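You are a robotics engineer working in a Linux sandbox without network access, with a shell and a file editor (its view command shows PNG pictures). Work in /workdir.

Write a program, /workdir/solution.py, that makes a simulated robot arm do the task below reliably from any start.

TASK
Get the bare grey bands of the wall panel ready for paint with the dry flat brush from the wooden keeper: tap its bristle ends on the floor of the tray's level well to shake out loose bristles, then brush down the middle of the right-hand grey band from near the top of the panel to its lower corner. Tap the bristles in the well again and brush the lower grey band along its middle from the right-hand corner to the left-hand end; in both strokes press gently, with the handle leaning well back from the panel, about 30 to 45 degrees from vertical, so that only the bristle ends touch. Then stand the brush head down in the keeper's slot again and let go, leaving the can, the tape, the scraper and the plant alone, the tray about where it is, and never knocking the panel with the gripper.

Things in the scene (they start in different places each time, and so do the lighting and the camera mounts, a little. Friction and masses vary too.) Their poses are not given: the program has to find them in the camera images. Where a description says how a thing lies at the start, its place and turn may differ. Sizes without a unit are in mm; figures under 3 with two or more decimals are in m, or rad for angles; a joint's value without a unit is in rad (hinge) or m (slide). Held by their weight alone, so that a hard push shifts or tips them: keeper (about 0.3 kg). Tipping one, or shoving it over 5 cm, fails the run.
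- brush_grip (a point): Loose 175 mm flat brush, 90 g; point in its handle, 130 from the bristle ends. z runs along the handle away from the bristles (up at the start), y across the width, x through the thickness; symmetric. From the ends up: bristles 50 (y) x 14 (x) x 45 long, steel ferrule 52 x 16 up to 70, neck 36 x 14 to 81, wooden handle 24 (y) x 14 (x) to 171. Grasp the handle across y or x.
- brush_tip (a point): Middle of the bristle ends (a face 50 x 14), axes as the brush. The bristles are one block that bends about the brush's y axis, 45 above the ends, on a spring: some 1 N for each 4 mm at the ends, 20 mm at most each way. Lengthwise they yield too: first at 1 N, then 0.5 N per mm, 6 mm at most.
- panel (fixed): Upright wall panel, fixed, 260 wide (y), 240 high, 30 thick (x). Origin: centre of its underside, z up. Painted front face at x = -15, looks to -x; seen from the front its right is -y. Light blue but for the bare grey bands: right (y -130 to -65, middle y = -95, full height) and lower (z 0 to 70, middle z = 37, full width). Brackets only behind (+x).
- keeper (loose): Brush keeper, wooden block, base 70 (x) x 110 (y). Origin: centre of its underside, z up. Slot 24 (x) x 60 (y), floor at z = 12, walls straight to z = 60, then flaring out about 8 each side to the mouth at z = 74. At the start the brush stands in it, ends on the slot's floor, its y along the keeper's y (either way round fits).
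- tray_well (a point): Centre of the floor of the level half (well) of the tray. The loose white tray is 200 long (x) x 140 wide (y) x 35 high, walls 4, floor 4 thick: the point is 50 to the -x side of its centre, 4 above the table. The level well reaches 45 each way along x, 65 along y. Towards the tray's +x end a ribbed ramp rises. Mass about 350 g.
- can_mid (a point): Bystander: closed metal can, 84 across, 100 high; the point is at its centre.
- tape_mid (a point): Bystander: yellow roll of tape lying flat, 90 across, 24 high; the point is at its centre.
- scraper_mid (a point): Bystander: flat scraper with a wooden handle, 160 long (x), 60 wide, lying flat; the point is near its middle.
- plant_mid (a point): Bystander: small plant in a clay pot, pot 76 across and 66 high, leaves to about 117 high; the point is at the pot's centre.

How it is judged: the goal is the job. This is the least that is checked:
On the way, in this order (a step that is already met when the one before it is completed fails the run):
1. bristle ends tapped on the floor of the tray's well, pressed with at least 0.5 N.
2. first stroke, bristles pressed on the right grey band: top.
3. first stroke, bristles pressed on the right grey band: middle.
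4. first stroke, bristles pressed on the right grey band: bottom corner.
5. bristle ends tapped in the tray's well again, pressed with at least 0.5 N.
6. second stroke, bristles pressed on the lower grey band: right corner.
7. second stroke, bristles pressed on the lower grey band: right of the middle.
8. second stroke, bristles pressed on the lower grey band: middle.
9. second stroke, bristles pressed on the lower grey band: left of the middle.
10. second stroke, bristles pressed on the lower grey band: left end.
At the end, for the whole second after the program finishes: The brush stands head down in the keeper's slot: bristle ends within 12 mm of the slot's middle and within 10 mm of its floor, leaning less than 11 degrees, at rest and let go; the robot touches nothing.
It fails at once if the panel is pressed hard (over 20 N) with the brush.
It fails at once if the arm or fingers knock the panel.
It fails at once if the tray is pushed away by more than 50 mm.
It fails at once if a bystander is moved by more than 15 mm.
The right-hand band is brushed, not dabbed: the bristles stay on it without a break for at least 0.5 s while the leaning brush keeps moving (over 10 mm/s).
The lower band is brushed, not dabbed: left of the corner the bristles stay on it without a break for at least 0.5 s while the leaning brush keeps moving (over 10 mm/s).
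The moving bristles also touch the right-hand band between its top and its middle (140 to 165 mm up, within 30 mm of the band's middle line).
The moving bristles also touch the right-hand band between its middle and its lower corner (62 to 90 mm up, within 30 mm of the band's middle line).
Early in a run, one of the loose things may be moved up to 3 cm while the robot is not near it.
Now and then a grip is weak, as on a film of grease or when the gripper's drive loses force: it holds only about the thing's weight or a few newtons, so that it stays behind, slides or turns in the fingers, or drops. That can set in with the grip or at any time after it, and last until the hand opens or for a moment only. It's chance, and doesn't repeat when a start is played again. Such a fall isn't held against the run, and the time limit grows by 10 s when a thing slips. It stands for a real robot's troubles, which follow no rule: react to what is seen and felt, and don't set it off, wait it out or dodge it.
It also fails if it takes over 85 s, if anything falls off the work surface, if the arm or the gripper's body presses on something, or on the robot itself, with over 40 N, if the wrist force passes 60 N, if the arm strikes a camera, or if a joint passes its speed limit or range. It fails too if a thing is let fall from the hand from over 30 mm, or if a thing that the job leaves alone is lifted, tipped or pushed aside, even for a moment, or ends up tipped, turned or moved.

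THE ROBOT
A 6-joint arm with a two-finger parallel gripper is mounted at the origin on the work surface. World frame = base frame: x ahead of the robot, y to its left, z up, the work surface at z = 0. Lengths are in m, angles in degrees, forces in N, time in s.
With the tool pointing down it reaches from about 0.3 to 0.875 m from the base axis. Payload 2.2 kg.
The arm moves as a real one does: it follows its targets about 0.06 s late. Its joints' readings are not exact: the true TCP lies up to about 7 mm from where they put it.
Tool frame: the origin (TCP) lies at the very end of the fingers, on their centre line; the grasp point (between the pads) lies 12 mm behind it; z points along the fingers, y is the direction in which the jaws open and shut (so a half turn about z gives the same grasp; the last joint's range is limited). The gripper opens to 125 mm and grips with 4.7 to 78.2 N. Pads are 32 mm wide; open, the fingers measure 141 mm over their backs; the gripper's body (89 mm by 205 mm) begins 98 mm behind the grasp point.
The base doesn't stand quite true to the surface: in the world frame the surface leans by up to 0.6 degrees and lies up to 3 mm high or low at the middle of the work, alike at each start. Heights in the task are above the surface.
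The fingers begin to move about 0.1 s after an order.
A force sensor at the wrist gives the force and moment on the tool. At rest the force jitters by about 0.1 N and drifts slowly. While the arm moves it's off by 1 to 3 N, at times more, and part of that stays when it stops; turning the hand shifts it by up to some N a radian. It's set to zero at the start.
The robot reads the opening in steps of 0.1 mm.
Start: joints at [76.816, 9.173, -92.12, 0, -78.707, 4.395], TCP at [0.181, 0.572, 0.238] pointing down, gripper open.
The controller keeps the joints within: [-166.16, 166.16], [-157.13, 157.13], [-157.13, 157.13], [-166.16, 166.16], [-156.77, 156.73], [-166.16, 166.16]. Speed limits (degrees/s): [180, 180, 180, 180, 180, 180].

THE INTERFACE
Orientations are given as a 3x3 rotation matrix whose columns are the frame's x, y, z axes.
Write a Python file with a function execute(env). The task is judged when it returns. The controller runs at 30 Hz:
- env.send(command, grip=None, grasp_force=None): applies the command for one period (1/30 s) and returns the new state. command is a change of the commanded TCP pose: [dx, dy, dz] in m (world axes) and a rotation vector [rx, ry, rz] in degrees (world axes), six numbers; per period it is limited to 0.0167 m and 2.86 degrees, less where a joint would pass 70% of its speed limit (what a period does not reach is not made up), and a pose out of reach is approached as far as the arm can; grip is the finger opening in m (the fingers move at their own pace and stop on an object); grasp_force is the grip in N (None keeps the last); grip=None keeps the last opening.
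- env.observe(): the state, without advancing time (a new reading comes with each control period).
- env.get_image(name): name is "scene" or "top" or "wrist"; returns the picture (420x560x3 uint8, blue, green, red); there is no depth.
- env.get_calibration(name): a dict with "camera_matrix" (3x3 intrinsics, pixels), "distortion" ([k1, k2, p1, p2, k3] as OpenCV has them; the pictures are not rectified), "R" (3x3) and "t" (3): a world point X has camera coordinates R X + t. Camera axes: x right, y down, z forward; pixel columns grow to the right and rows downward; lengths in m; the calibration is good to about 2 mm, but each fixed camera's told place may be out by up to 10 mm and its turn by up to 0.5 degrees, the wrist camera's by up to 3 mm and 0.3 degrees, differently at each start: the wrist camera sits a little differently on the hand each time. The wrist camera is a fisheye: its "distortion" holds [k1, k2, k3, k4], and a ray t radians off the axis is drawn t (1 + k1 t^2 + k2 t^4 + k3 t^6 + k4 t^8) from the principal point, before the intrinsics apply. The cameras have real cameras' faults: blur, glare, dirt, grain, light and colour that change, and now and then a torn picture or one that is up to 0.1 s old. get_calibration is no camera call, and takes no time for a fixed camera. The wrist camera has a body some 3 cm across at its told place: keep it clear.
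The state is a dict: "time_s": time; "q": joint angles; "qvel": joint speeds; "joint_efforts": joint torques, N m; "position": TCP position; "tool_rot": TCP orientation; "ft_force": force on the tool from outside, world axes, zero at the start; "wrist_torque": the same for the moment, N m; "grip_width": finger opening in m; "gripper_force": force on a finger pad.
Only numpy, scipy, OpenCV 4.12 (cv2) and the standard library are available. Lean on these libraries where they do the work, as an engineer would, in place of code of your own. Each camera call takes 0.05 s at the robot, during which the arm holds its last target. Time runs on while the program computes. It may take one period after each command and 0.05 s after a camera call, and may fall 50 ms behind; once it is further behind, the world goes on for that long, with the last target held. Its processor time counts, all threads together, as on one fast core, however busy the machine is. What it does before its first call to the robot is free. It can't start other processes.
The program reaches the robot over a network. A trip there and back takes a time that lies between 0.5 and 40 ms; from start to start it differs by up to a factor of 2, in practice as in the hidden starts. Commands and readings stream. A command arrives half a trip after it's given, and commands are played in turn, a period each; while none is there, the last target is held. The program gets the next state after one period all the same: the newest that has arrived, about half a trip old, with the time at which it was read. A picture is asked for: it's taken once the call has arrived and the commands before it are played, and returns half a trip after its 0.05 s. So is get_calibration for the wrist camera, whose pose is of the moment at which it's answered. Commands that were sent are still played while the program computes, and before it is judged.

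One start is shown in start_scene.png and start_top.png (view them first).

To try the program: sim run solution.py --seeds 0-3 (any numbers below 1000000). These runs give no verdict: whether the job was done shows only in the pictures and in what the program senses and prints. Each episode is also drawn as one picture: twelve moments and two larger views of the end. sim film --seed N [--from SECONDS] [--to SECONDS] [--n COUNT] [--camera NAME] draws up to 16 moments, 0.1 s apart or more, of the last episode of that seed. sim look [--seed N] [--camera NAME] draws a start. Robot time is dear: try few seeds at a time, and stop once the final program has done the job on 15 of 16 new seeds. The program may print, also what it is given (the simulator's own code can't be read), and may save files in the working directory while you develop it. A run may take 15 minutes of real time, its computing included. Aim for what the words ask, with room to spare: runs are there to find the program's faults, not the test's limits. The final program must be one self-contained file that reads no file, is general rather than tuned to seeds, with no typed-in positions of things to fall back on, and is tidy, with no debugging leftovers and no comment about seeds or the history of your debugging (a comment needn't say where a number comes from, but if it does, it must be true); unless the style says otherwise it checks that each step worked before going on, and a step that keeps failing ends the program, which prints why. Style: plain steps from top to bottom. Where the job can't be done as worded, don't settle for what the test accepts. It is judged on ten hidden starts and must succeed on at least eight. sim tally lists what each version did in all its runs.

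View /workdir/start_scene.png

View /workdir/start_top.png

```bash
cd /workdir; ls -la; sim --help; sim run --help; sim look --help; sim film --help; nproc; python3 -c "import cv2,scipy;print(cv2.__version__,scipy.__version__)"
```

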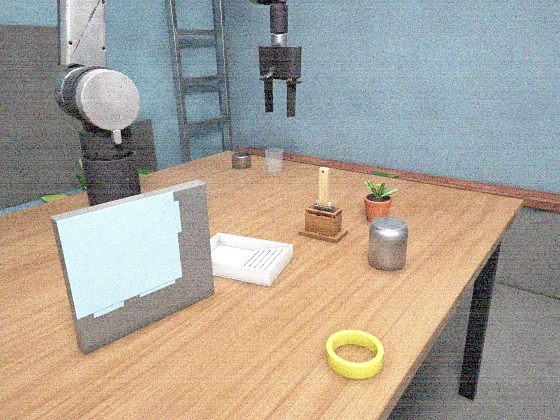

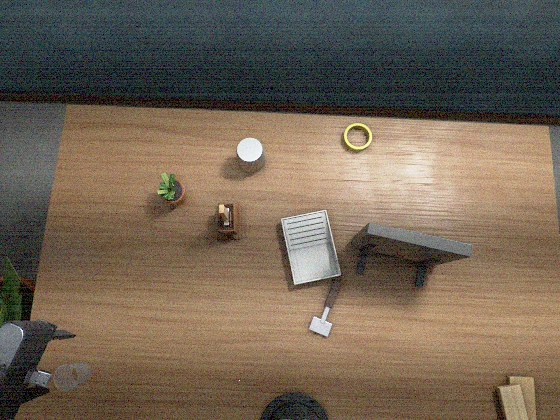

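```text
total 1064
drwxr-xr-x  3 agent agent   4096 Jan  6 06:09 .
drwxr-xr-x 23 root  root    4096 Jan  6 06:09 ..
drwxr-xr-x  2 agent agent   4096 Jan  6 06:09 pics
-rw-r--r--  1 agent agent 544929 Jan  1  1970 start_scene.png
-rw-r--r--  1 agent agent 527002 Jan  1  1970 start_top.png
usage: sim [-h] {run,look,film,tally} ...

positional arguments:
  {run,look,film,tally}

options:
  -h, --help            show this help message and exit
usage: sim run [-h] [--seeds SEEDS] [--film] program

positional arguments:
  program

options:
  -h, --help     show this help message and exit
  --seeds SEEDS
  --film
usage: sim look [-h] [--seed SEED] [--camera CAMERA]

options:
  -h, --help       show this help message and exit
  --seed SEED
  --camera CAMERA
usage: sim film [-h] [--seed SEED] [--from START] [--to STOP] [--n N]
                [--camera CAMERA]

options:
  -h, --help       show this help message and exit
  --seed SEED
  --from START
  --to STOP
  --n N
  --camera CAMERA
4
4.12.0 1.16.1
```

```bash
cd /workdir; for s in 0 1 2 3 4 5 6 7; do sim look --seed $s; done; sim look --seed 0 --camera wrist; ls -la pics; sim tally
```

```text
picture: /workdir/pics/look_1.png
picture: /workdir/pics/look_2.png
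picture: /workdir/pics/look_3.png
picture: /workdir/pics/look_4.png
picture: /workdir/pics/look_5.png
picture: /workdir/pics/look_6.png
picture: /workdir/pics/look_7.png
picture: /workdir/pics/look_8.png
picture: /workdir/pics/look_9.png
total 3008
drwxr-xr-x 2 agent agent   4096 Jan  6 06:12 .
drwxr-xr-x 3 agent agent   4096 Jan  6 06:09 ..
-rw-r--r-- 1 agent agent 509351 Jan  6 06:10 look_1.png
-rw-r--r-- 1 agent agent 276542 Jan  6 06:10 look_2.png
-rw-r--r-- 1 agent agent 310828 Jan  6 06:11 look_3.png
-rw-r--r-- 1 agent agent 270694 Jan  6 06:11 look_4.png
-rw-r--r-- 1 agent agent 287912 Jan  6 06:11 look_5.png
-rw-r--r-- 1 agent agent 515415 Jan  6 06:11 look_6.png
-rw-r--r-- 1 agent agent 450519 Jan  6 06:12 look_7.png
-rw-r--r-- 1 agent agent 231938 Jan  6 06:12 look_8.png
-rw-r--r-- 1 agent agent 202607 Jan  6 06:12 look_9.png
no runs yet
```

```bash
cd /workdir; python3 -c "
import cv2,numpy as np
im=[cv2.imread(f'pics/look_{i}.png') for i in range(1,10)]
print([i.shape for i in im])
cv2.imwrite('m.png',np.vstack([np.hstack(im[i:i+3]) for i in (0,3,6)]))"
```

View /workdir/m.png

```text
[(420, 560, 3), (420, 560, 3), (420, 560, 3), (420, 560, 3), (420, 560, 3), (420, 560, 3), (420, 560, 3), (420, 560, 3), (420, 560, 3)]
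```

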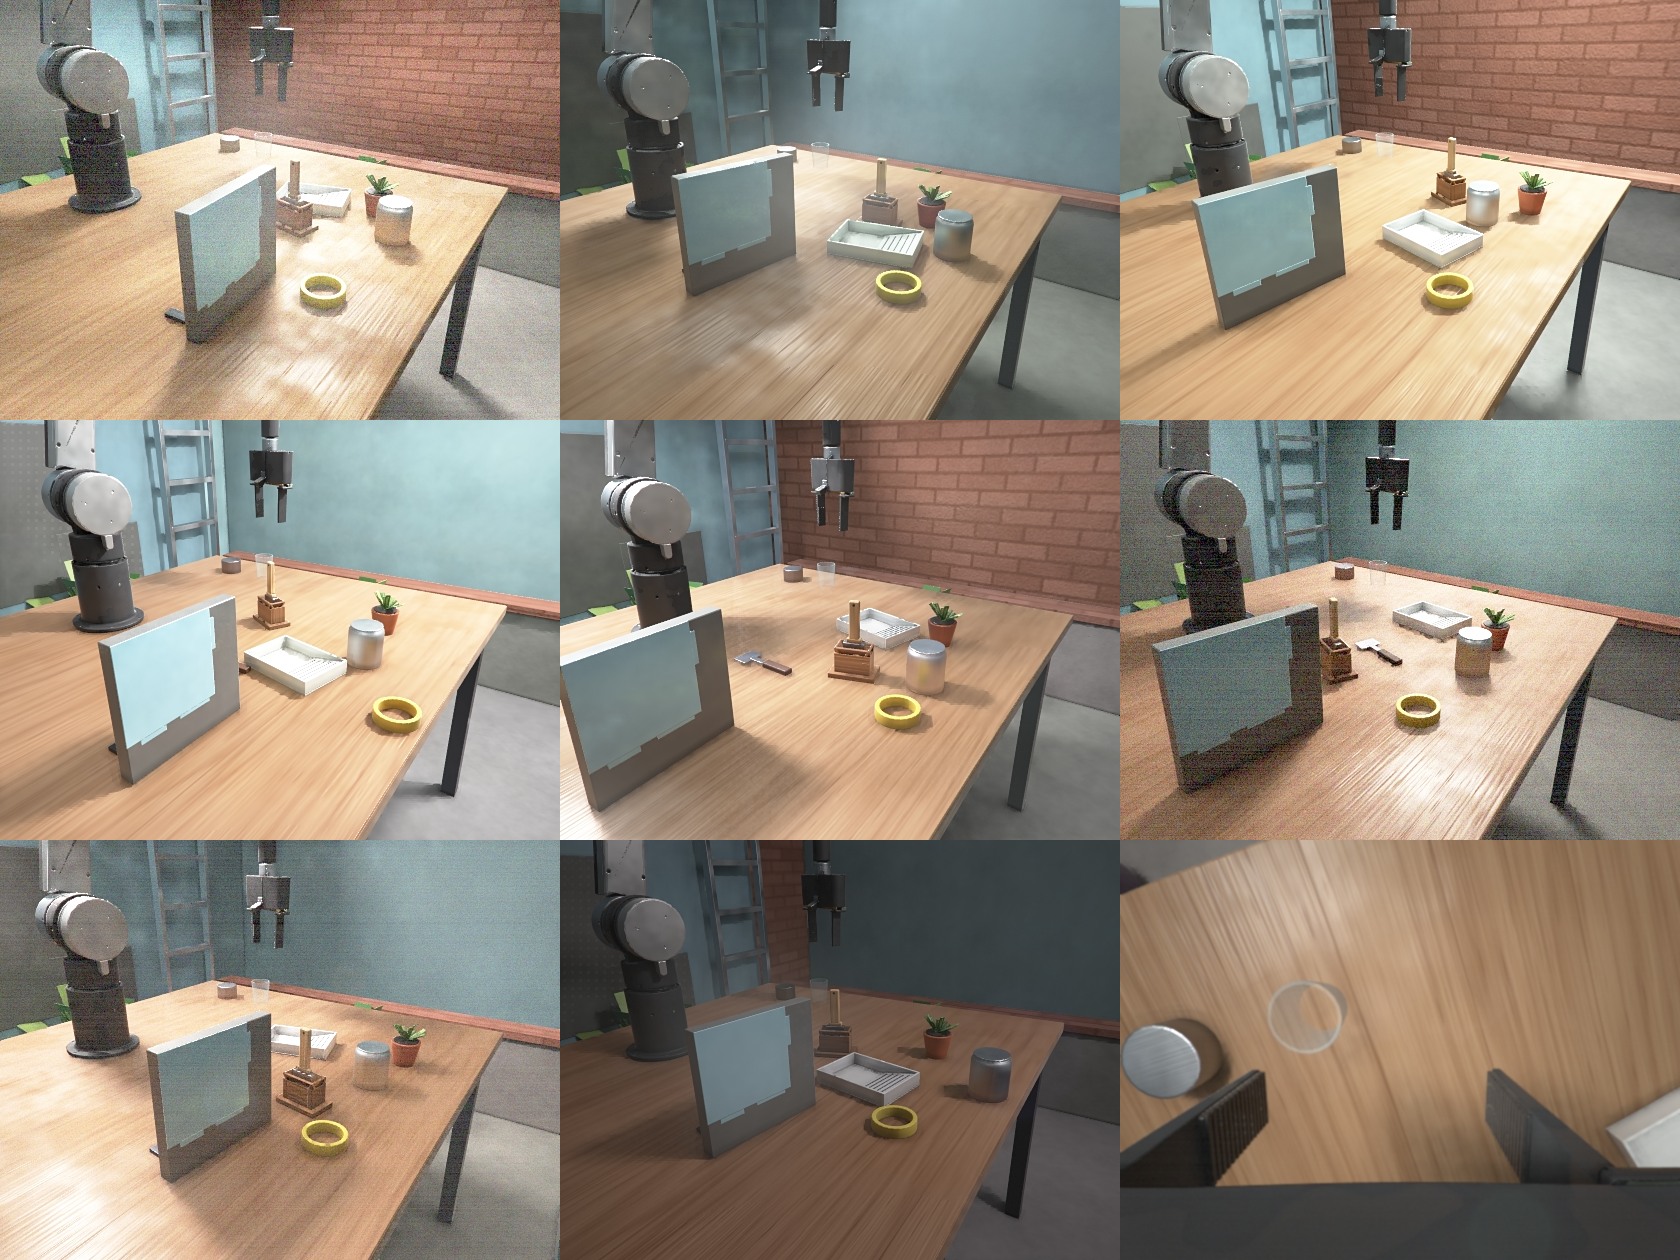

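```bash
cd /workdir; mkdir -p data; cat > probe.py <<'E'
import numpy as np, pickle, time, os
from scipy.spatial.transform import Rotation as Rot
def execute(env):
    D={'shots':[],'log':[]}
    s=env.observe()
    cmd=[np.array(s['position']),np.array(s['tool_rot'])]
    def shot(n):
        im=env.get_image(n); c=env.get_calibration(n); D['shots'].append((n,im,c,env.observe()))
    def move(p,R,T):
        n=int(T*30); p0,R0=cmd; rv=Rot.from_matrix(R@R0.T).as_rotvec(); pu=0
        for i in range(1,n+1):
            u=i/n; u=u*u*(3-2*u)
            s=env.send(list((p-p0)*(u-pu))+list(np.degrees(rv)*(u-pu))); pu=u; D['log'].append(s)
        cmd[:]=[p,R]
        for i in range(8): D['log'].append(env.send([0]*6))
    for n in ['scene','top','scene','top','scene','top','wrist']: shot(n)
    print(s); 
    for n in ['scene','top','wrist']: print(n,env.get_calibration(n))
    R0=cmd[1]
    move(np.array([.3,.45,.36]),R0,1.2); shot('wrist')
    Rz=lambda a:Rot.from_euler('z',a,degrees=True).as_matrix()
    move(np.array([.45,.2,.36]),Rz(-50)@R0,1.5); shot('wrist');shot('top');shot('scene')
    move(np.array([.55,0,.36]),Rz(-75)@R0,1.5); shot('wrist')
    move(np.array([.65,-.2,.38]),Rot.from_euler('y',25,degrees=True).as_matrix()@Rz(-75)@R0,1.5); shot('wrist');shot('top');shot('scene')
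    move(np.array([.6,-.2,.40]),Rot.from_euler('x',25,degrees=True).as_matrix()@Rz(-150)@R0,1.8); shot('wrist')
    pickle.dump(D,open('data/p%d.pkl'%len(os.listdir('data')),'wb'))
E
time sim run probe.py --seeds 0; ls data pics
```

```text
seed 0: ran (11.18 s, 0.07 s of it while the program computed)
  peaks (forces smoothed over 0.04 s; joint_speed as a share of its limit): {'wrist_N': 1.99, 'joint_speed': 0.37}
  printed:
    {'time_s': 0.0, 'q': array([ 76.81479023,   9.54146032, -92.12479801,   0.1390127 ,
           -78.72790182,   4.39433384]), 'qvel': array([ 0.1040331 , -0.03881529, -0.08460807, -0.00608139, -0.06944687,
            0.01998501]), 'joint_efforts': array([ 2.85939040e-01, -4.01421535e+01,  3.39081076e+01, -1.81541484e+00,
            7.45662312e-03,  2.44767735e-03]), 'position': array([0.18008842, 0.57136114, 0.2344554 ]), 'tool_rot': array([[ 0.30247574,  0.95314916, -0.00388574],
           [ 0.95313107, -0.30249509, -0.00615467],
           [-0.00704174, -0.00184198, -0.99997351]]), 'ft_force': array([0., 0., 0.]), 'wrist_torque': array([-7.94501187e-05, -1.11788855e-03,  6.76222411e-04]), 'gripper_force': 0.0, 'grip_width': 0.12500799999999998}
    scene {'camera_matrix': array([[437.675 ,   0.    , 276.9625],
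           [  0.    , 437.675 , 208.625 ],
           [  0.    ,   0.    ,   1.    ]]), 'distortion': array([0.069, 0.   , 0.   , 0.   , 0.   ]), 'R': array([[ 0.82435464,  0.56596897,  0.01088812],
           [ 0.2316999 , -0.31980515, -0.9187164 ],
           [-0.5164829 ,  0.7598709 , -0.39476782]]), 't': array([-0.50566036, -0.01331822,  1.31141771])}
    top {'camera_matrix': array([[405.22416667,   0.        , 279.68083333],
           [  0.        , 405.04916667, 214.365     ],
           [  0.        ,   0.        ,   1.        ]]), 'distortion': array([-7.390e-03, -5.318e-02, -5.800e-04,  2.000e-05,  3.621e-02]), 'R': array([[-0.0273391 , -0.99958309, -0.00928545],
           [-0.97386778,  0.02872857, -0.2252914 ],
           [ 0.22546423,  0.00288354, -0.97424718]]), 't': array([0.06430072, 0.59024516, 1.11705907])}
    wrist {'camera_matrix': array([[370.475     ,   0.        , 279.5       ],
           [  0.        , 371.40833333, 209.5       ],
           [  0.        ,   0.        ,   1.        ]]), 'distortion': array([ 0.36997,  1.08953, -2.08584,  0.91086]), 'R': array([[ 0.9527927 , -0.30361744, -0.00158924],
           [-0.29510994, -0.92730031,  0.23026997],
           [-0.07138768, -0.21893054, -0.97312549]]), 't': array([-0.01081132,  0.55343701,  0.58108229])}
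seed 0 drawn, picture: /workdir/pics/film_1_0.png
1 run
data:
p0.pkl

pics:
film_1_0.png
look_1.png
look_2.png
look_3.png
look_4.png
look_5.png
look_6.png
look_7.png
look_8.png
look_9.png

real	0m17.806s
user	0m0.038s
sys	0m0.012s
```

```bash
cd /workdir; python3 -c "
import cv2,numpy as np,pickle
np.set_printoptions(precision=4,suppress=True)
D=pickle.load(open('data/p0.pkl','rb'))
S=D['shots']
for n,im,c,s in S:
    C=-c['R'].T@c['t']
    print(n,s['time_s'],C)
    if n=='wrist': print(s['tool_rot'].T@(C-s['position']), (s['tool_rot'].T@c['R'].T).ravel(), s['ft_force'], s['q'])
im=[s[1] for s in S[5:]]
im+=[im[0]*0]*(12-len(im))
cv2.imwrite('m.png',np.vstack([np.hstack(im[i:i+3]) for i in (0,3,6,9)]))"
```

View /workdir/m.png

```text
scene 0.0583 [ 1.0973 -0.7146  0.511 ]
top 0.1167 [0.3247 0.0441 1.2219]
scene 0.1667 [ 1.0973 -0.7146  0.511 ]
top 0.225 [0.3247 0.0441 1.2219]
scene 0.2833 [ 1.0973 -0.7146  0.511 ]
top 0.3417 [0.3247 0.0441 1.2219]
wrist 0.4083 [0.2151 0.6371 0.438 ]
[ 0.0718  0.0131 -0.204 ] [-0.0011 -0.9747 -0.2235  1.     -0.0011 -0.     -0.0002 -0.2235  0.9747] [-0.0186 -0.1287  0.0553] [ 76.8111   9.5416 -92.1205   0.1364 -78.728    4.3945]
wrist 1.9417 [0.3356 0.5148 0.568 ]
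[ 0.0718  0.0131 -0.204 ] [-0.0011 -0.9747 -0.2235  1.     -0.0011 -0.     -0.0002 -0.2235  0.9747] [ 0.394   0.048  -0.4496] [ 61.0715  -0.6117 -89.1649  -0.0146 -91.4492 -11.3153]
wrist 3.7833 [0.5223 0.2155 0.5681]
[ 0.0718  0.0131 -0.204 ] [-0.0012 -0.9747 -0.2235  1.     -0.0012 -0.     -0.0002 -0.2235  0.9747] [ 0.5293 -0.58   -0.0334] [ 29.2956  -7.4934 -95.6756  -0.0143 -91.8736   6.8986]
top 3.8417 [0.3247 0.0441 1.2219]
scene 3.8917 [ 1.0973 -0.7146  0.511 ]
wrist 5.725 [ 0.6224 -0.0159  0.5679]
[ 0.0718  0.0131 -0.204 ] [-0.0011 -0.9747 -0.2235  1.     -0.0011 -0.     -0.0002 -0.2235  0.9747] [ 0.8828 -1.0852  0.316 ] [  4.8189   0.7361 -87.8252   0.0108 -91.4545   7.4261]
wrist 7.5667 [ 0.8018 -0.2166  0.5403]
[ 0.0718  0.0131 -0.2041] [-0.0012 -0.9747 -0.2234  1.     -0.0013 -0.0001 -0.0002 -0.2234  0.9747] [ 0.717  -0.805  -0.0709] [ -10.6523   51.5921  -22.9242   -5.8192 -129.7829  -10.7689]
top 7.6167 [0.3247 0.0441 1.2219]
scene 7.675 [ 1.0973 -0.7146  0.511 ]
wrist 9.8083 [ 0.6038 -0.3513  0.558 ]
[ 0.0718  0.0131 -0.204 ] [-0.0011 -0.9747 -0.2235  1.     -0.0011 -0.     -0.0002 -0.2235  0.9747] [ 0.2381 -1.7214 -0.4263] [ -27.9377   23.2741  -58.939    23.171  -108.6654   55.002 ]
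```

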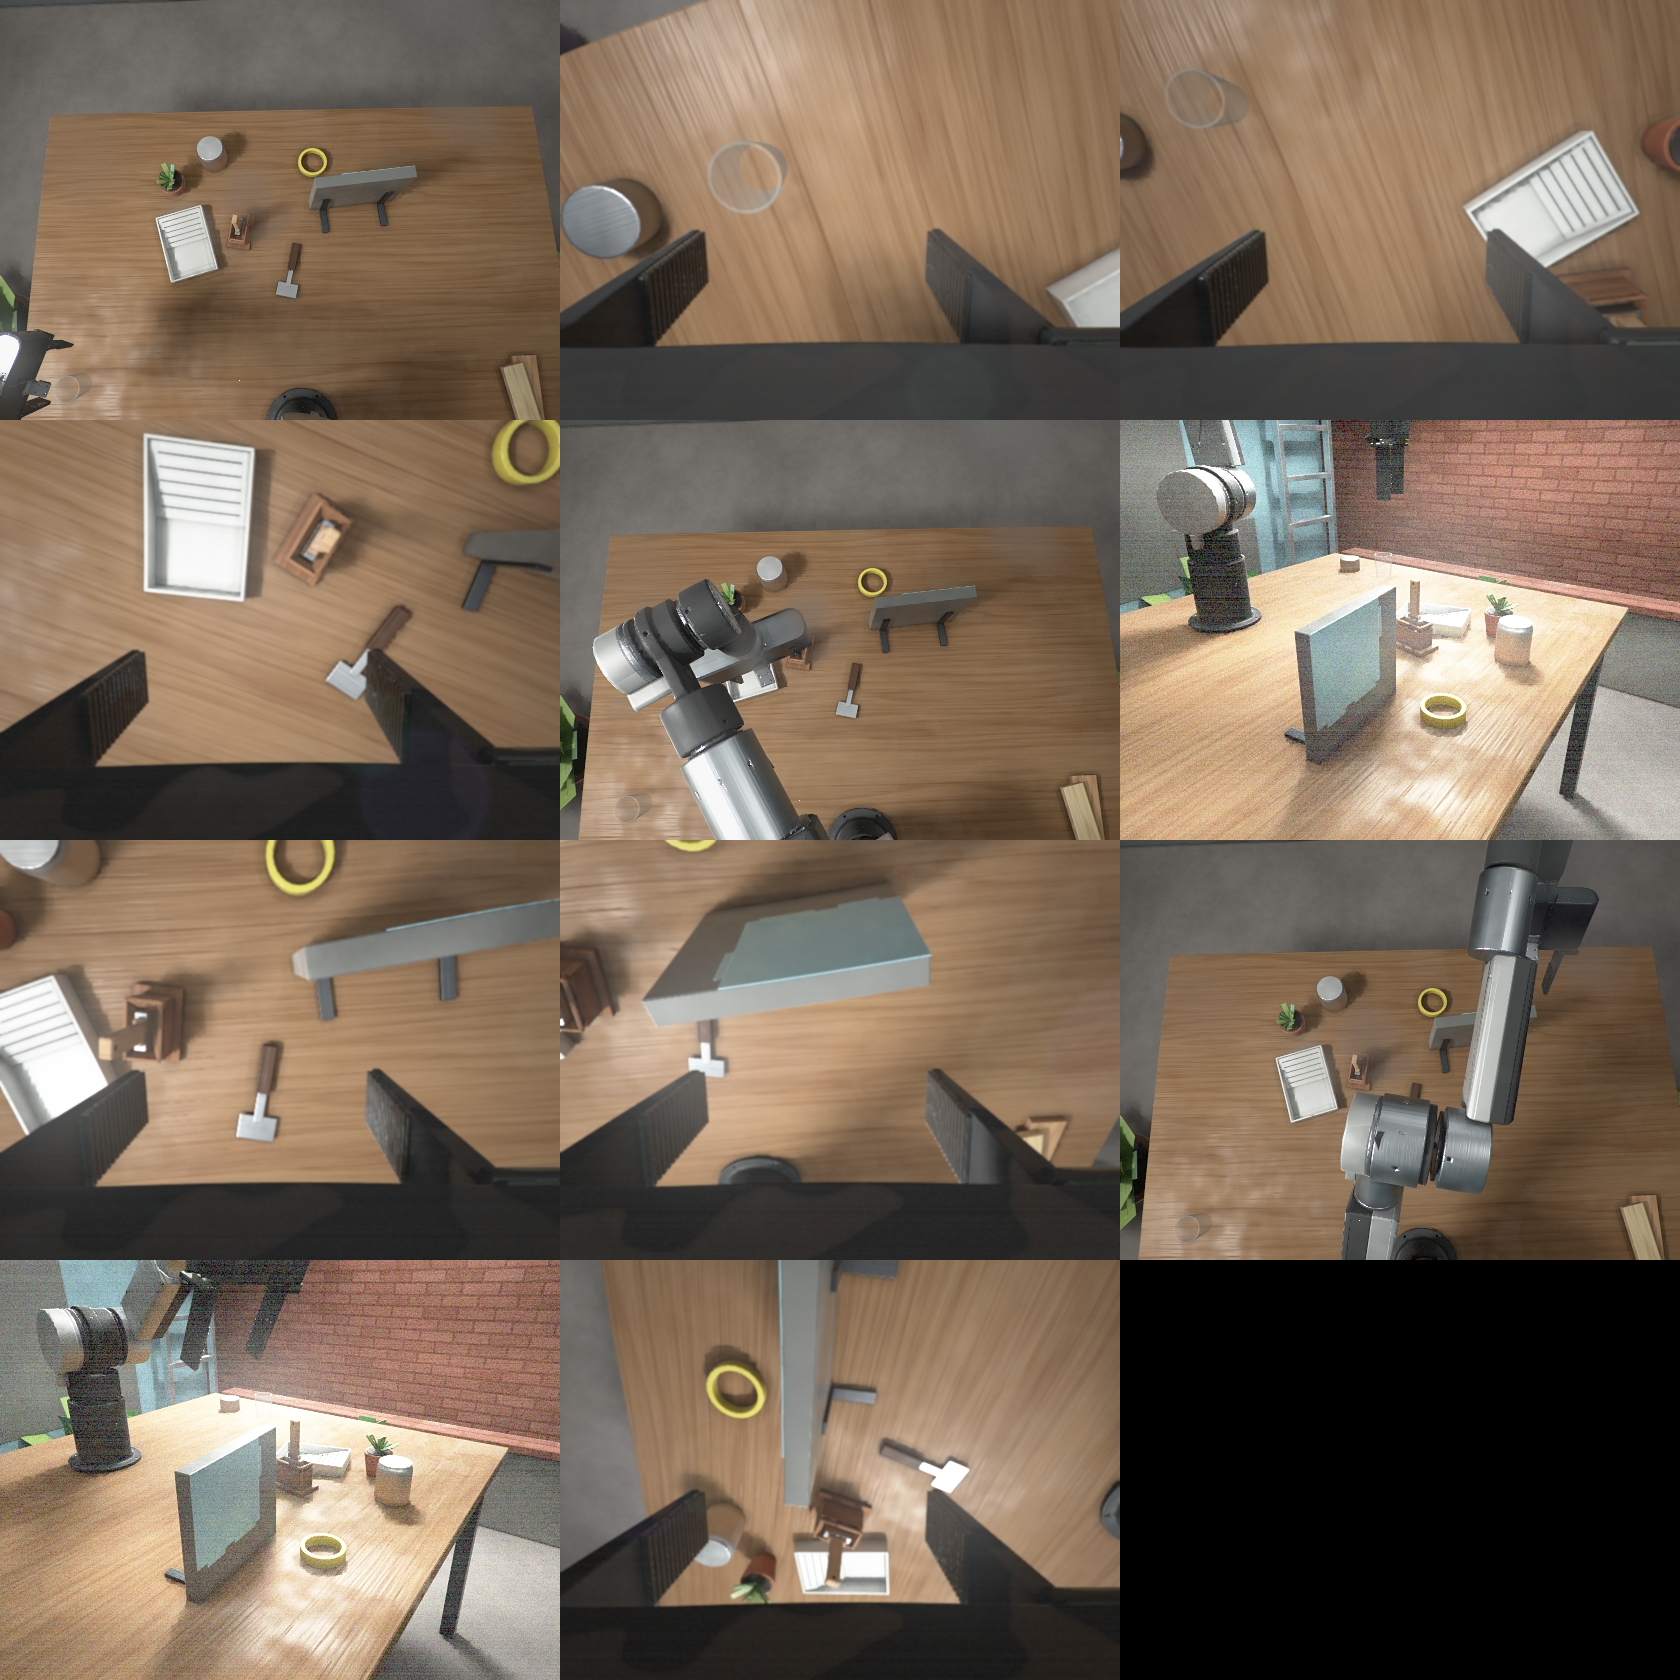

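```bash
cd /workdir; cat > kin.py <<'E'
import numpy as np,pickle
from scipy.spatial.transform import Rotation as Rot
from scipy.optimize import least_squares
np.set_printoptions(precision=4,suppress=True,linewidth=150)
D=pickle.load(open('data/p0.pkl','rb'))
L=D['log'][::3]
Q=np.radians([s['q'] for s in L]);P=np.array([s['position'] for s in L]);R=np.array([s['tool_rot'] for s in L])
import itertools
best=[]
ax=np.eye(3)
for sg in itertools.product([1,-1],repeat=5):
    A=[ax[2],sg[0]*ax[1],sg[1]*ax[1],sg[2]*ax[2],sg[3]*ax[1],sg[4]*ax[2]]
    Rs=[np.tile(np.eye(3),(len(Q),1,1))]
    for j in range(6): Rs.append(Rs[-1]@Rot.from_rotvec(Q[:,j:j+1]*A[j]).as_matrix())
    M=Rs[-1].transpose(0,2,1)@R
    best.append((M.std(0).sum(),sg,M.mean(0),Rs))
best.sort(key=lambda b:b[0]); e,sg,M,Rs=best[0]; print(e,sg,M,best[1][:2])
cols=[(0,2),(1,0),(1,1),(2,0),(2,2),(3,0),(4,1),(4,2),(5,0),(6,0),(6,1),(6,2)]
A=np.stack([Rs[j][:,:,k].ravel() for j,k in cols],1)
x,*r=np.linalg.lstsq(A,P.ravel(),rcond=None); print(dict(zip(cols,x.round(4))),np.abs(A@x-P.ravel()).max())
E
python3 kin.py; for s in 1 2 3 4 5 6 7 8 9; do sim look --seed $s --camera top; done;  python3 -c "
import cv2,numpy as np
im=[cv2.imread(f'pics/look_{i}.png') for i in range(10,19)]
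cv2.imwrite('m.png',np.vstack([np.hstack(im[i:i+3]) for i in (0,3,6)]))"
```

View /workdir/m.png

```text
1.339179718129568e-15 (1, -1, 1, -1, 1) [[-1. -0. -0.]
 [ 0. -1.  0.]
 [-0.  0.  1.]] (np.float64(0.7381965367937859), (-1, 1, -1, -1, -1))
{(0, 2): np.float64(0.3396), (1, 0): np.float64(-0.0), (1, 1): np.float64(0.0159), (2, 0): np.float64(0.0), (2, 2): np.float64(0.4041), (3, 0): np.float64(-0.0), (4, 1): np.float64(-0.0618), (4, 2): np.float64(0.5444), (5, 0): np.float64(0.0), (6, 0): np.float64(0.0), (6, 1): np.float64(0.0), (6, 2): np.float64(0.3934)} 9.992007221626409e-16
picture: /workdir/pics/look_10.png
picture: /workdir/pics/look_11.png
picture: /workdir/pics/look_12.png
picture: /workdir/pics/look_13.png
picture: /workdir/pics/look_14.png
picture: /workdir/pics/look_15.png
picture: /workdir/pics/look_16.png
picture: /workdir/pics/look_17.png
picture: /workdir/pics/look_18.png
```

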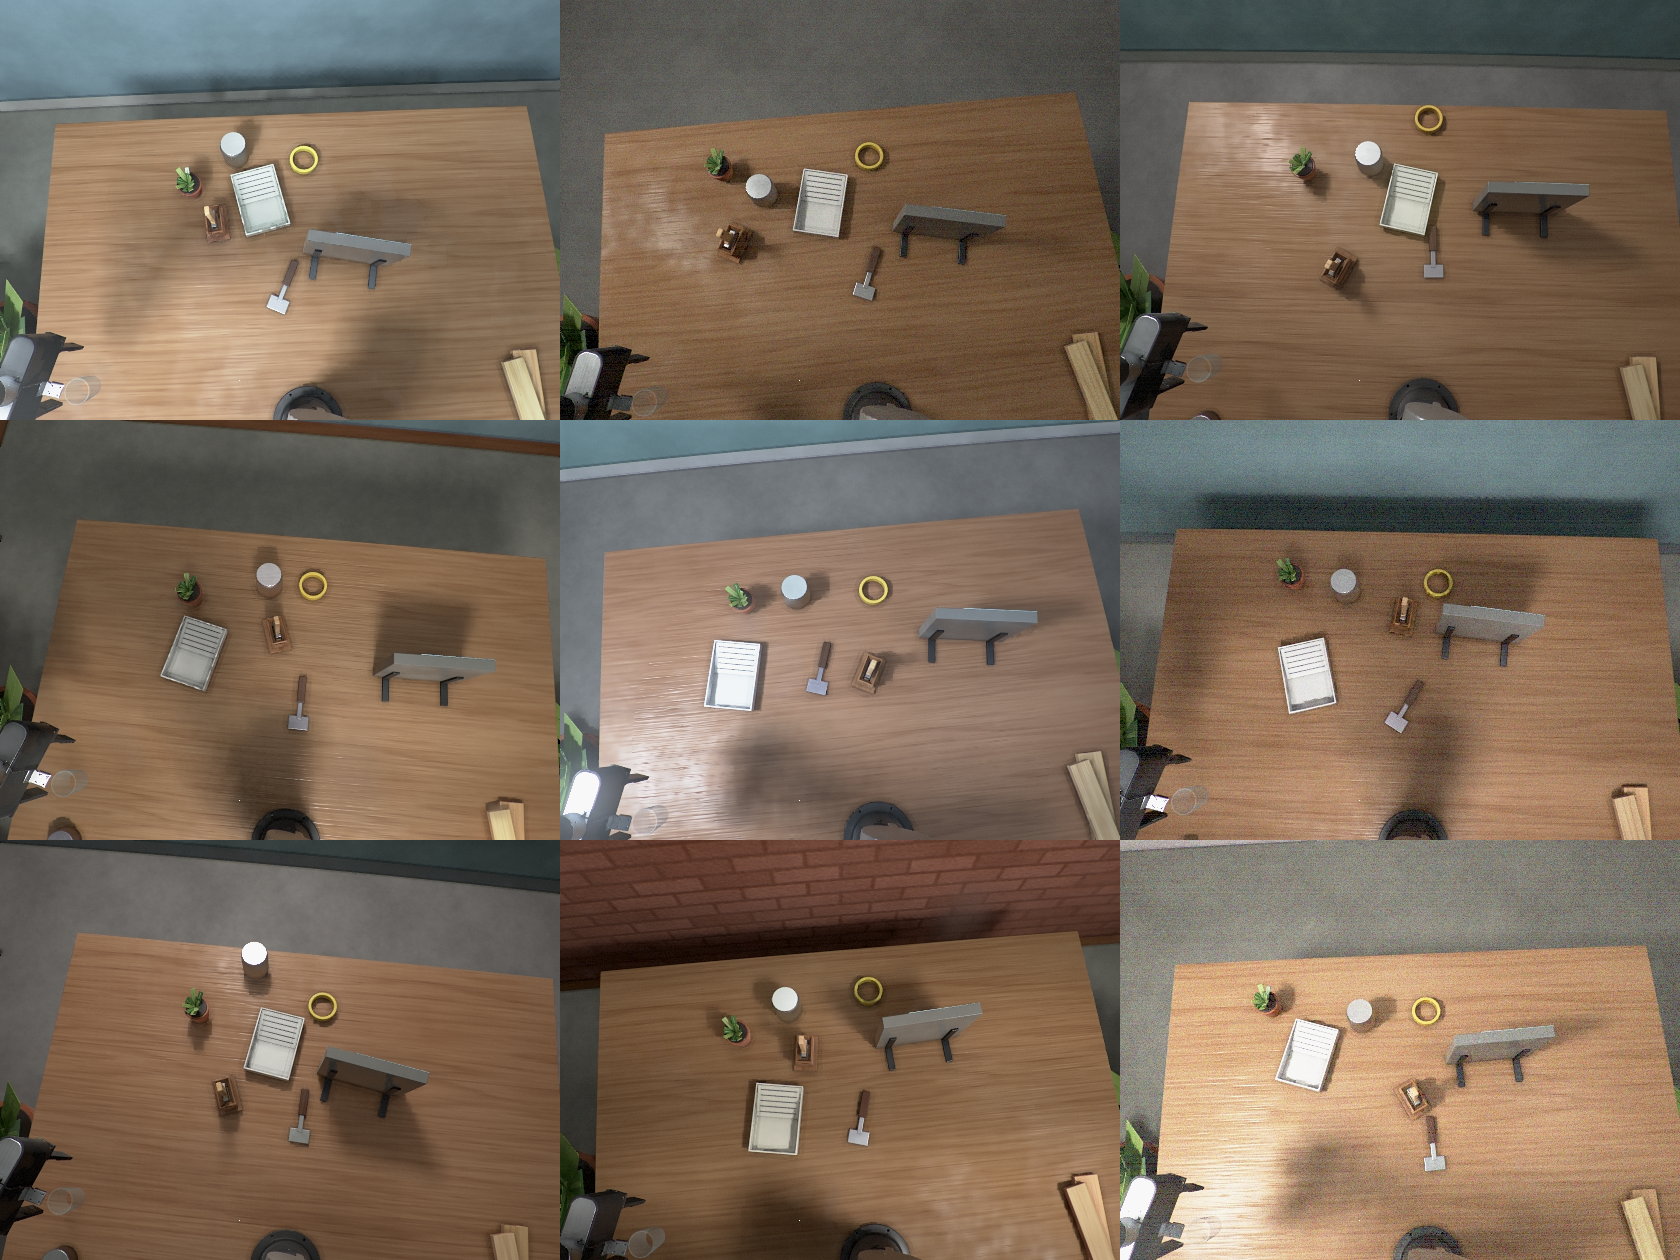

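```bash
cd /workdir; mkdir -p fix; cat > probe2.py <<'E'
import numpy as np, pickle, os, time
def execute(env):
    S=[]
    for n in ['scene','top']*3+['wrist']:
        S.append((n,env.get_image(n),env.get_calibration(n)))
    k='%.4f'%S[1][2]['t'][0]; print(k)
    pickle.dump(S,open('fix/%s.pkl'%k,'wb'))
E
time sim run probe2.py --seeds 0-13 | grep -v -e peaks -e drawn -e printed | paste - -
python3 -c "import matplotlib; print(matplotlib.__version__)"
python3 -c "
import pickle,numpy as np
np.set_printoptions(precision=3,suppress=True,linewidth=170)
D=pickle.load(open('data/p0.pkl','rb'))
for s in D['log'][:160:2]: print('%.2f'%s['time_s'],s['position'],s['ft_force'],s['wrist_torque'])"
```

```text
seed 0: ran (1.81 s, 0.1 s of it while the program computed)	    0.0643
seed 1: ran (1.69 s)	    0.0915
seed 2: ran (1.68 s)	    0.1092
seed 3: ran (1.71 s)	    0.0593
seed 4: ran (1.68 s)	    0.0210
seed 5: ran (1.82 s, 0.13 s of it while the program computed)	    0.1119
seed 6: ran (1.68 s)	    0.0302
seed 7: ran (1.69 s)	    0.0104
seed 8: ran (1.7 s)	    0.0963
seed 9: ran (1.73 s, 0.05 s of it while the program computed)	    0.0854
seed 10: ran (1.68 s)	    0.0322
seed 11: ran (1.68 s)	    0.0374
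seed 12: ran (1.68 s)	    0.1006
seed 13: ran (1.7 s)	    0.0717
14 run	
0.44 [0.18  0.571 0.234] [-0.056 -0.087  0.006] [-0.008 -0.006  0.001]
0.51 [0.18  0.571 0.235] [-0.309  0.436 -0.447] [ 0.045  0.025 -0.011]
0.57 [0.181 0.57  0.236] [-1.75   1.14  -2.505] [ 0.071  0.118 -0.009]
0.64 [0.186 0.567 0.242] [-0.795  1.596 -0.543] [0.081 0.059 0.001]
0.71 [0.192 0.561 0.25 ] [-1.252  0.562  0.086] [0.072 0.046 0.009]
0.78 [0.199 0.554 0.258] [-1.225  0.65   0.182] [ 0.039  0.03  -0.007]
0.84 [0.208 0.545 0.267] [-0.439 -0.033 -0.374] [0.001 0.024 0.01 ]
0.91 [0.217 0.536 0.277] [-0.364 -0.044 -0.841] [ 0.004  0.028 -0.004]
0.97 [0.227 0.526 0.287] [-0.815  0.09  -0.075] [ 0.037 -0.01   0.002]
1.04 [0.236 0.515 0.296] [-0.005  0.373 -0.186] [-0.019  0.021 -0.006]
1.11 [0.247 0.504 0.306] [ 0.149  0.291 -0.363] [-0.003  0.016 -0.014]
1.18 [0.257 0.495 0.317] [ 0.21  -0.444  0.133] [-0.01  -0.02  -0.007]
1.24 [0.266 0.485 0.327] [-0.273  0.343  0.076] [-0.041 -0.018 -0.   ]
1.31 [0.275 0.476 0.337] [-0.722  0.087 -0.135] [-0.025 -0.022 -0.014]
1.38 [0.283 0.468 0.345] [ 0.35   0.287 -0.335] [-0.068 -0.044  0.006]
1.44 [0.29  0.461 0.353] [ 0.563 -0.998  0.404] [-0.049 -0.065 -0.007]
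1.51 [0.296 0.456 0.358] [ 0.94  -0.228  0.269] [-0.057 -0.033 -0.   ]
1.57 [0.3   0.452 0.362] [ 0.478 -0.412  0.494] [-0.094 -0.066 -0.007]
1.64 [0.302 0.45  0.364] [ 0.986 -0.665  1.024] [-0.081 -0.07  -0.007]
1.71 [0.302 0.45  0.364] [0.382 0.318 0.023] [ 0.012 -0.02  -0.009]
1.77 [0.301 0.45  0.364] [-0.163  0.417 -0.683] [-0.009  0.011 -0.019]
1.84 [0.302 0.45  0.364] [ 0.376 -0.065  0.162] [-0.034 -0.037 -0.003]
1.98 [0.301 0.45  0.364] [ 0.209 -0.114 -0.408] [-0.009 -0.015 -0.014]
2.04 [0.301 0.45  0.364] [0.063 0.298 0.024] [0.016 0.008 0.007]
2.11 [0.302 0.449 0.364] [-0.918  2.089 -0.169] [ 0.196  0.082 -0.   ]
2.17 [0.305 0.444 0.364] [-0.906  1.161  0.027] [0.098 0.035 0.   ]
2.24 [0.31  0.436 0.364] [-0.303  0.745  0.012] [0.094 0.064 0.004]
2.31 [0.316 0.425 0.364] [-0.408  1.382  0.684] [ 0.061  0.033 -0.001]
2.38 [0.323 0.413 0.364] [-0.764  0.364 -0.058] [0.045 0.033 0.006]
2.44 [0.331 0.4   0.365] [-0.116  1.278 -0.786] [ 0.042  0.015 -0.011]
2.51 [0.34  0.386 0.365] [-0.676 -0.112 -0.733] [ 0.028 -0.002  0.005]
2.58 [0.349 0.37  0.365] [-0.379  0.227  0.215] [ 0.001  0.01  -0.001]
2.64 [0.359 0.354 0.365] [ 0.177  0.16  -0.252] [ 0.018 -0.003  0.012]
2.71 [0.369 0.338 0.365] [ 0.125  0.759 -0.748] [-0.013 -0.008 -0.004]
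2.77 [0.379 0.321 0.365] [ 1.137  0.481 -1.185] [-0.012 -0.006  0.001]
2.84 [0.389 0.304 0.365] [ 0.4   -0.31   0.089] [-0.026 -0.031 -0.004]
2.91 [0.399 0.288 0.365] [ 0.976 -0.691 -0.214] [-0.024 -0.027 -0.012]
2.98 [0.408 0.272 0.365] [ 0.996 -0.613  0.075] [-0.042 -0.036 -0.004]
3.04 [0.417 0.257 0.365] [ 0.592 -0.624  0.786] [-0.051 -0.05  -0.011]
3.11 [0.425 0.243 0.365] [ 1.796  0.321 -0.056] [-0.031 -0.074 -0.017]
3.17 [0.432 0.231 0.365] [ 0.444 -1.169 -0.423] [-0.103 -0.037 -0.005]
3.24 [0.438 0.22  0.365] [ 1.191 -1.284  0.245] [-0.111 -0.047 -0.015]
3.31 [0.443 0.211 0.364] [ 1.639 -1.615 -0.448] [-0.101 -0.082 -0.019]
3.38 [0.447 0.204 0.364] [ 0.81  -1.628 -0.264] [-0.113 -0.083 -0.015]
3.44 [0.45  0.2   0.364] [ 1.103 -1.303  0.303] [-0.131 -0.08   0.009]
3.51 [0.451 0.199 0.364] [ 1.16 -0.95 -0.17] [-0.116 -0.086 -0.004]
3.58 [0.451 0.2   0.364] [ 0.173  0.562 -0.188] [ 0.075  0.025 -0.008]
3.64 [0.451 0.2   0.364] [ 0.765 -0.822 -0.178] [-0.071 -0.061 -0.001]
3.71 [0.451 0.2   0.364] [ 0.415 -0.133 -0.188] [ 0.004 -0.015  0.011]
3.96 [0.451 0.2   0.364] [ 0.599 -0.298 -0.044] [-0.019 -0.023  0.003]
4.03 [0.451 0.2   0.364] [-0.013  0.934 -0.01 ] [0.09  0.017 0.014]
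4.09 [0.453 0.198 0.364] [0.272 0.469 0.052] [ 0.086  0.035 -0.002]
4.16 [0.455 0.192 0.364] [ 0.406 -0.491 -0.264] [ 0.046 -0.004 -0.008]
4.22 [0.459 0.185 0.364] [ 0.557 -0.318  0.17 ] [ 0.024 -0.001 -0.002]
4.29 [0.463 0.176 0.364] [0.241 0.302 0.087] [ 0.022 -0.005  0.013]
4.36 [0.469 0.166 0.364] [ 0.412 -0.04  -0.494] [ 0.011 -0.022 -0.003]
4.42 [0.474 0.155 0.364] [-0.082 -0.024 -0.184] [ 0.02  -0.015 -0.016]
4.49 [0.48  0.143 0.364] [ 0.701  0.432 -0.344] [-0.008 -0.025 -0.001]
4.56 [0.486 0.13  0.364] [ 1.067  0.652 -0.609] [-0.013 -0.03  -0.017]
4.62 [0.493 0.117 0.364] [ 1.318 -0.758 -0.046] [-0.021 -0.028 -0.008]
4.69 [0.5   0.104 0.364] [ 0.269 -1.278  0.235] [-0.021 -0.035 -0.015]
4.76 [0.506 0.09  0.364] [ 0.482 -1.026  0.281] [-0.02  -0.04  -0.013]
4.83 [0.513 0.077 0.364] [ 1.005 -0.616 -0.548] [-0.055 -0.032  0.003]
4.89 [0.519 0.064 0.364] [ 1.053 -0.975  0.403] [-0.058 -0.044 -0.   ]
4.96 [0.525 0.052 0.364] [ 1.059 -0.869  0.335] [-0.061 -0.029 -0.015]
5.03 [0.531 0.04  0.363] [ 1.293 -1.05  -0.266] [-0.074 -0.047  0.001]
5.09 [0.536 0.03  0.363] [ 0.632 -0.927 -0.674] [-0.052 -0.039 -0.007]
5.16 [0.541 0.02  0.363] [ 0.254 -1.713 -1.079] [-0.086 -0.047 -0.016]
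5.22 [0.545 0.013 0.363] [ 1.677 -1.826 -0.073] [-0.086 -0.057 -0.016]
5.29 [0.548 0.007 0.363] [ 1.389 -1.666 -0.245] [-0.114 -0.073 -0.001]
5.36 [0.55  0.002 0.364] [ 1.124 -1.268  0.178] [-0.099 -0.062 -0.011]
5.42 [0.551 0.    0.364] [ 1.111 -1.447 -0.128] [-0.128 -0.073 -0.02 ]
5.49 [0.551 0.    0.364] [ 0.771 -0.971  0.044] [-0.059 -0.039 -0.012]
5.56 [0.551 0.001 0.364] [ 1.202 -0.474  0.445] [-0.006 -0.061 -0.003]
5.62 [0.551 0.    0.364] [ 0.578 -0.912 -0.181] [-0.064 -0.016 -0.016]
5.76 [0.551 0.    0.364] [ 1.042 -1.08   0.208] [-0.069 -0.025  0.   ]
5.83 [0.551 0.001 0.364] [-0.    -0.598 -0.777] [-0.033  0.044 -0.016]
5.89 [ 0.553 -0.     0.365] [0.094 0.404 0.5  ] [0.114 0.039 0.001]
5.96 [ 0.555 -0.005  0.366] [0.424 0.133 0.586] [ 0.019  0.013 -0.   ]
6.03 [ 0.558 -0.011  0.367] [0.351 0.198 0.499] [ 0.023 -0.037 -0.016]

real	0m22.808s
user	0m0.037s
sys	0m0.021s
Traceback (most recent call last):
  File "<string>", line 1, in <module>
    import matplotlib; print(matplotlib.__version__)
    ^^^^^^^^^^^^^^^^^
ModuleNotFoundError: No module named 'matplotlib'
```

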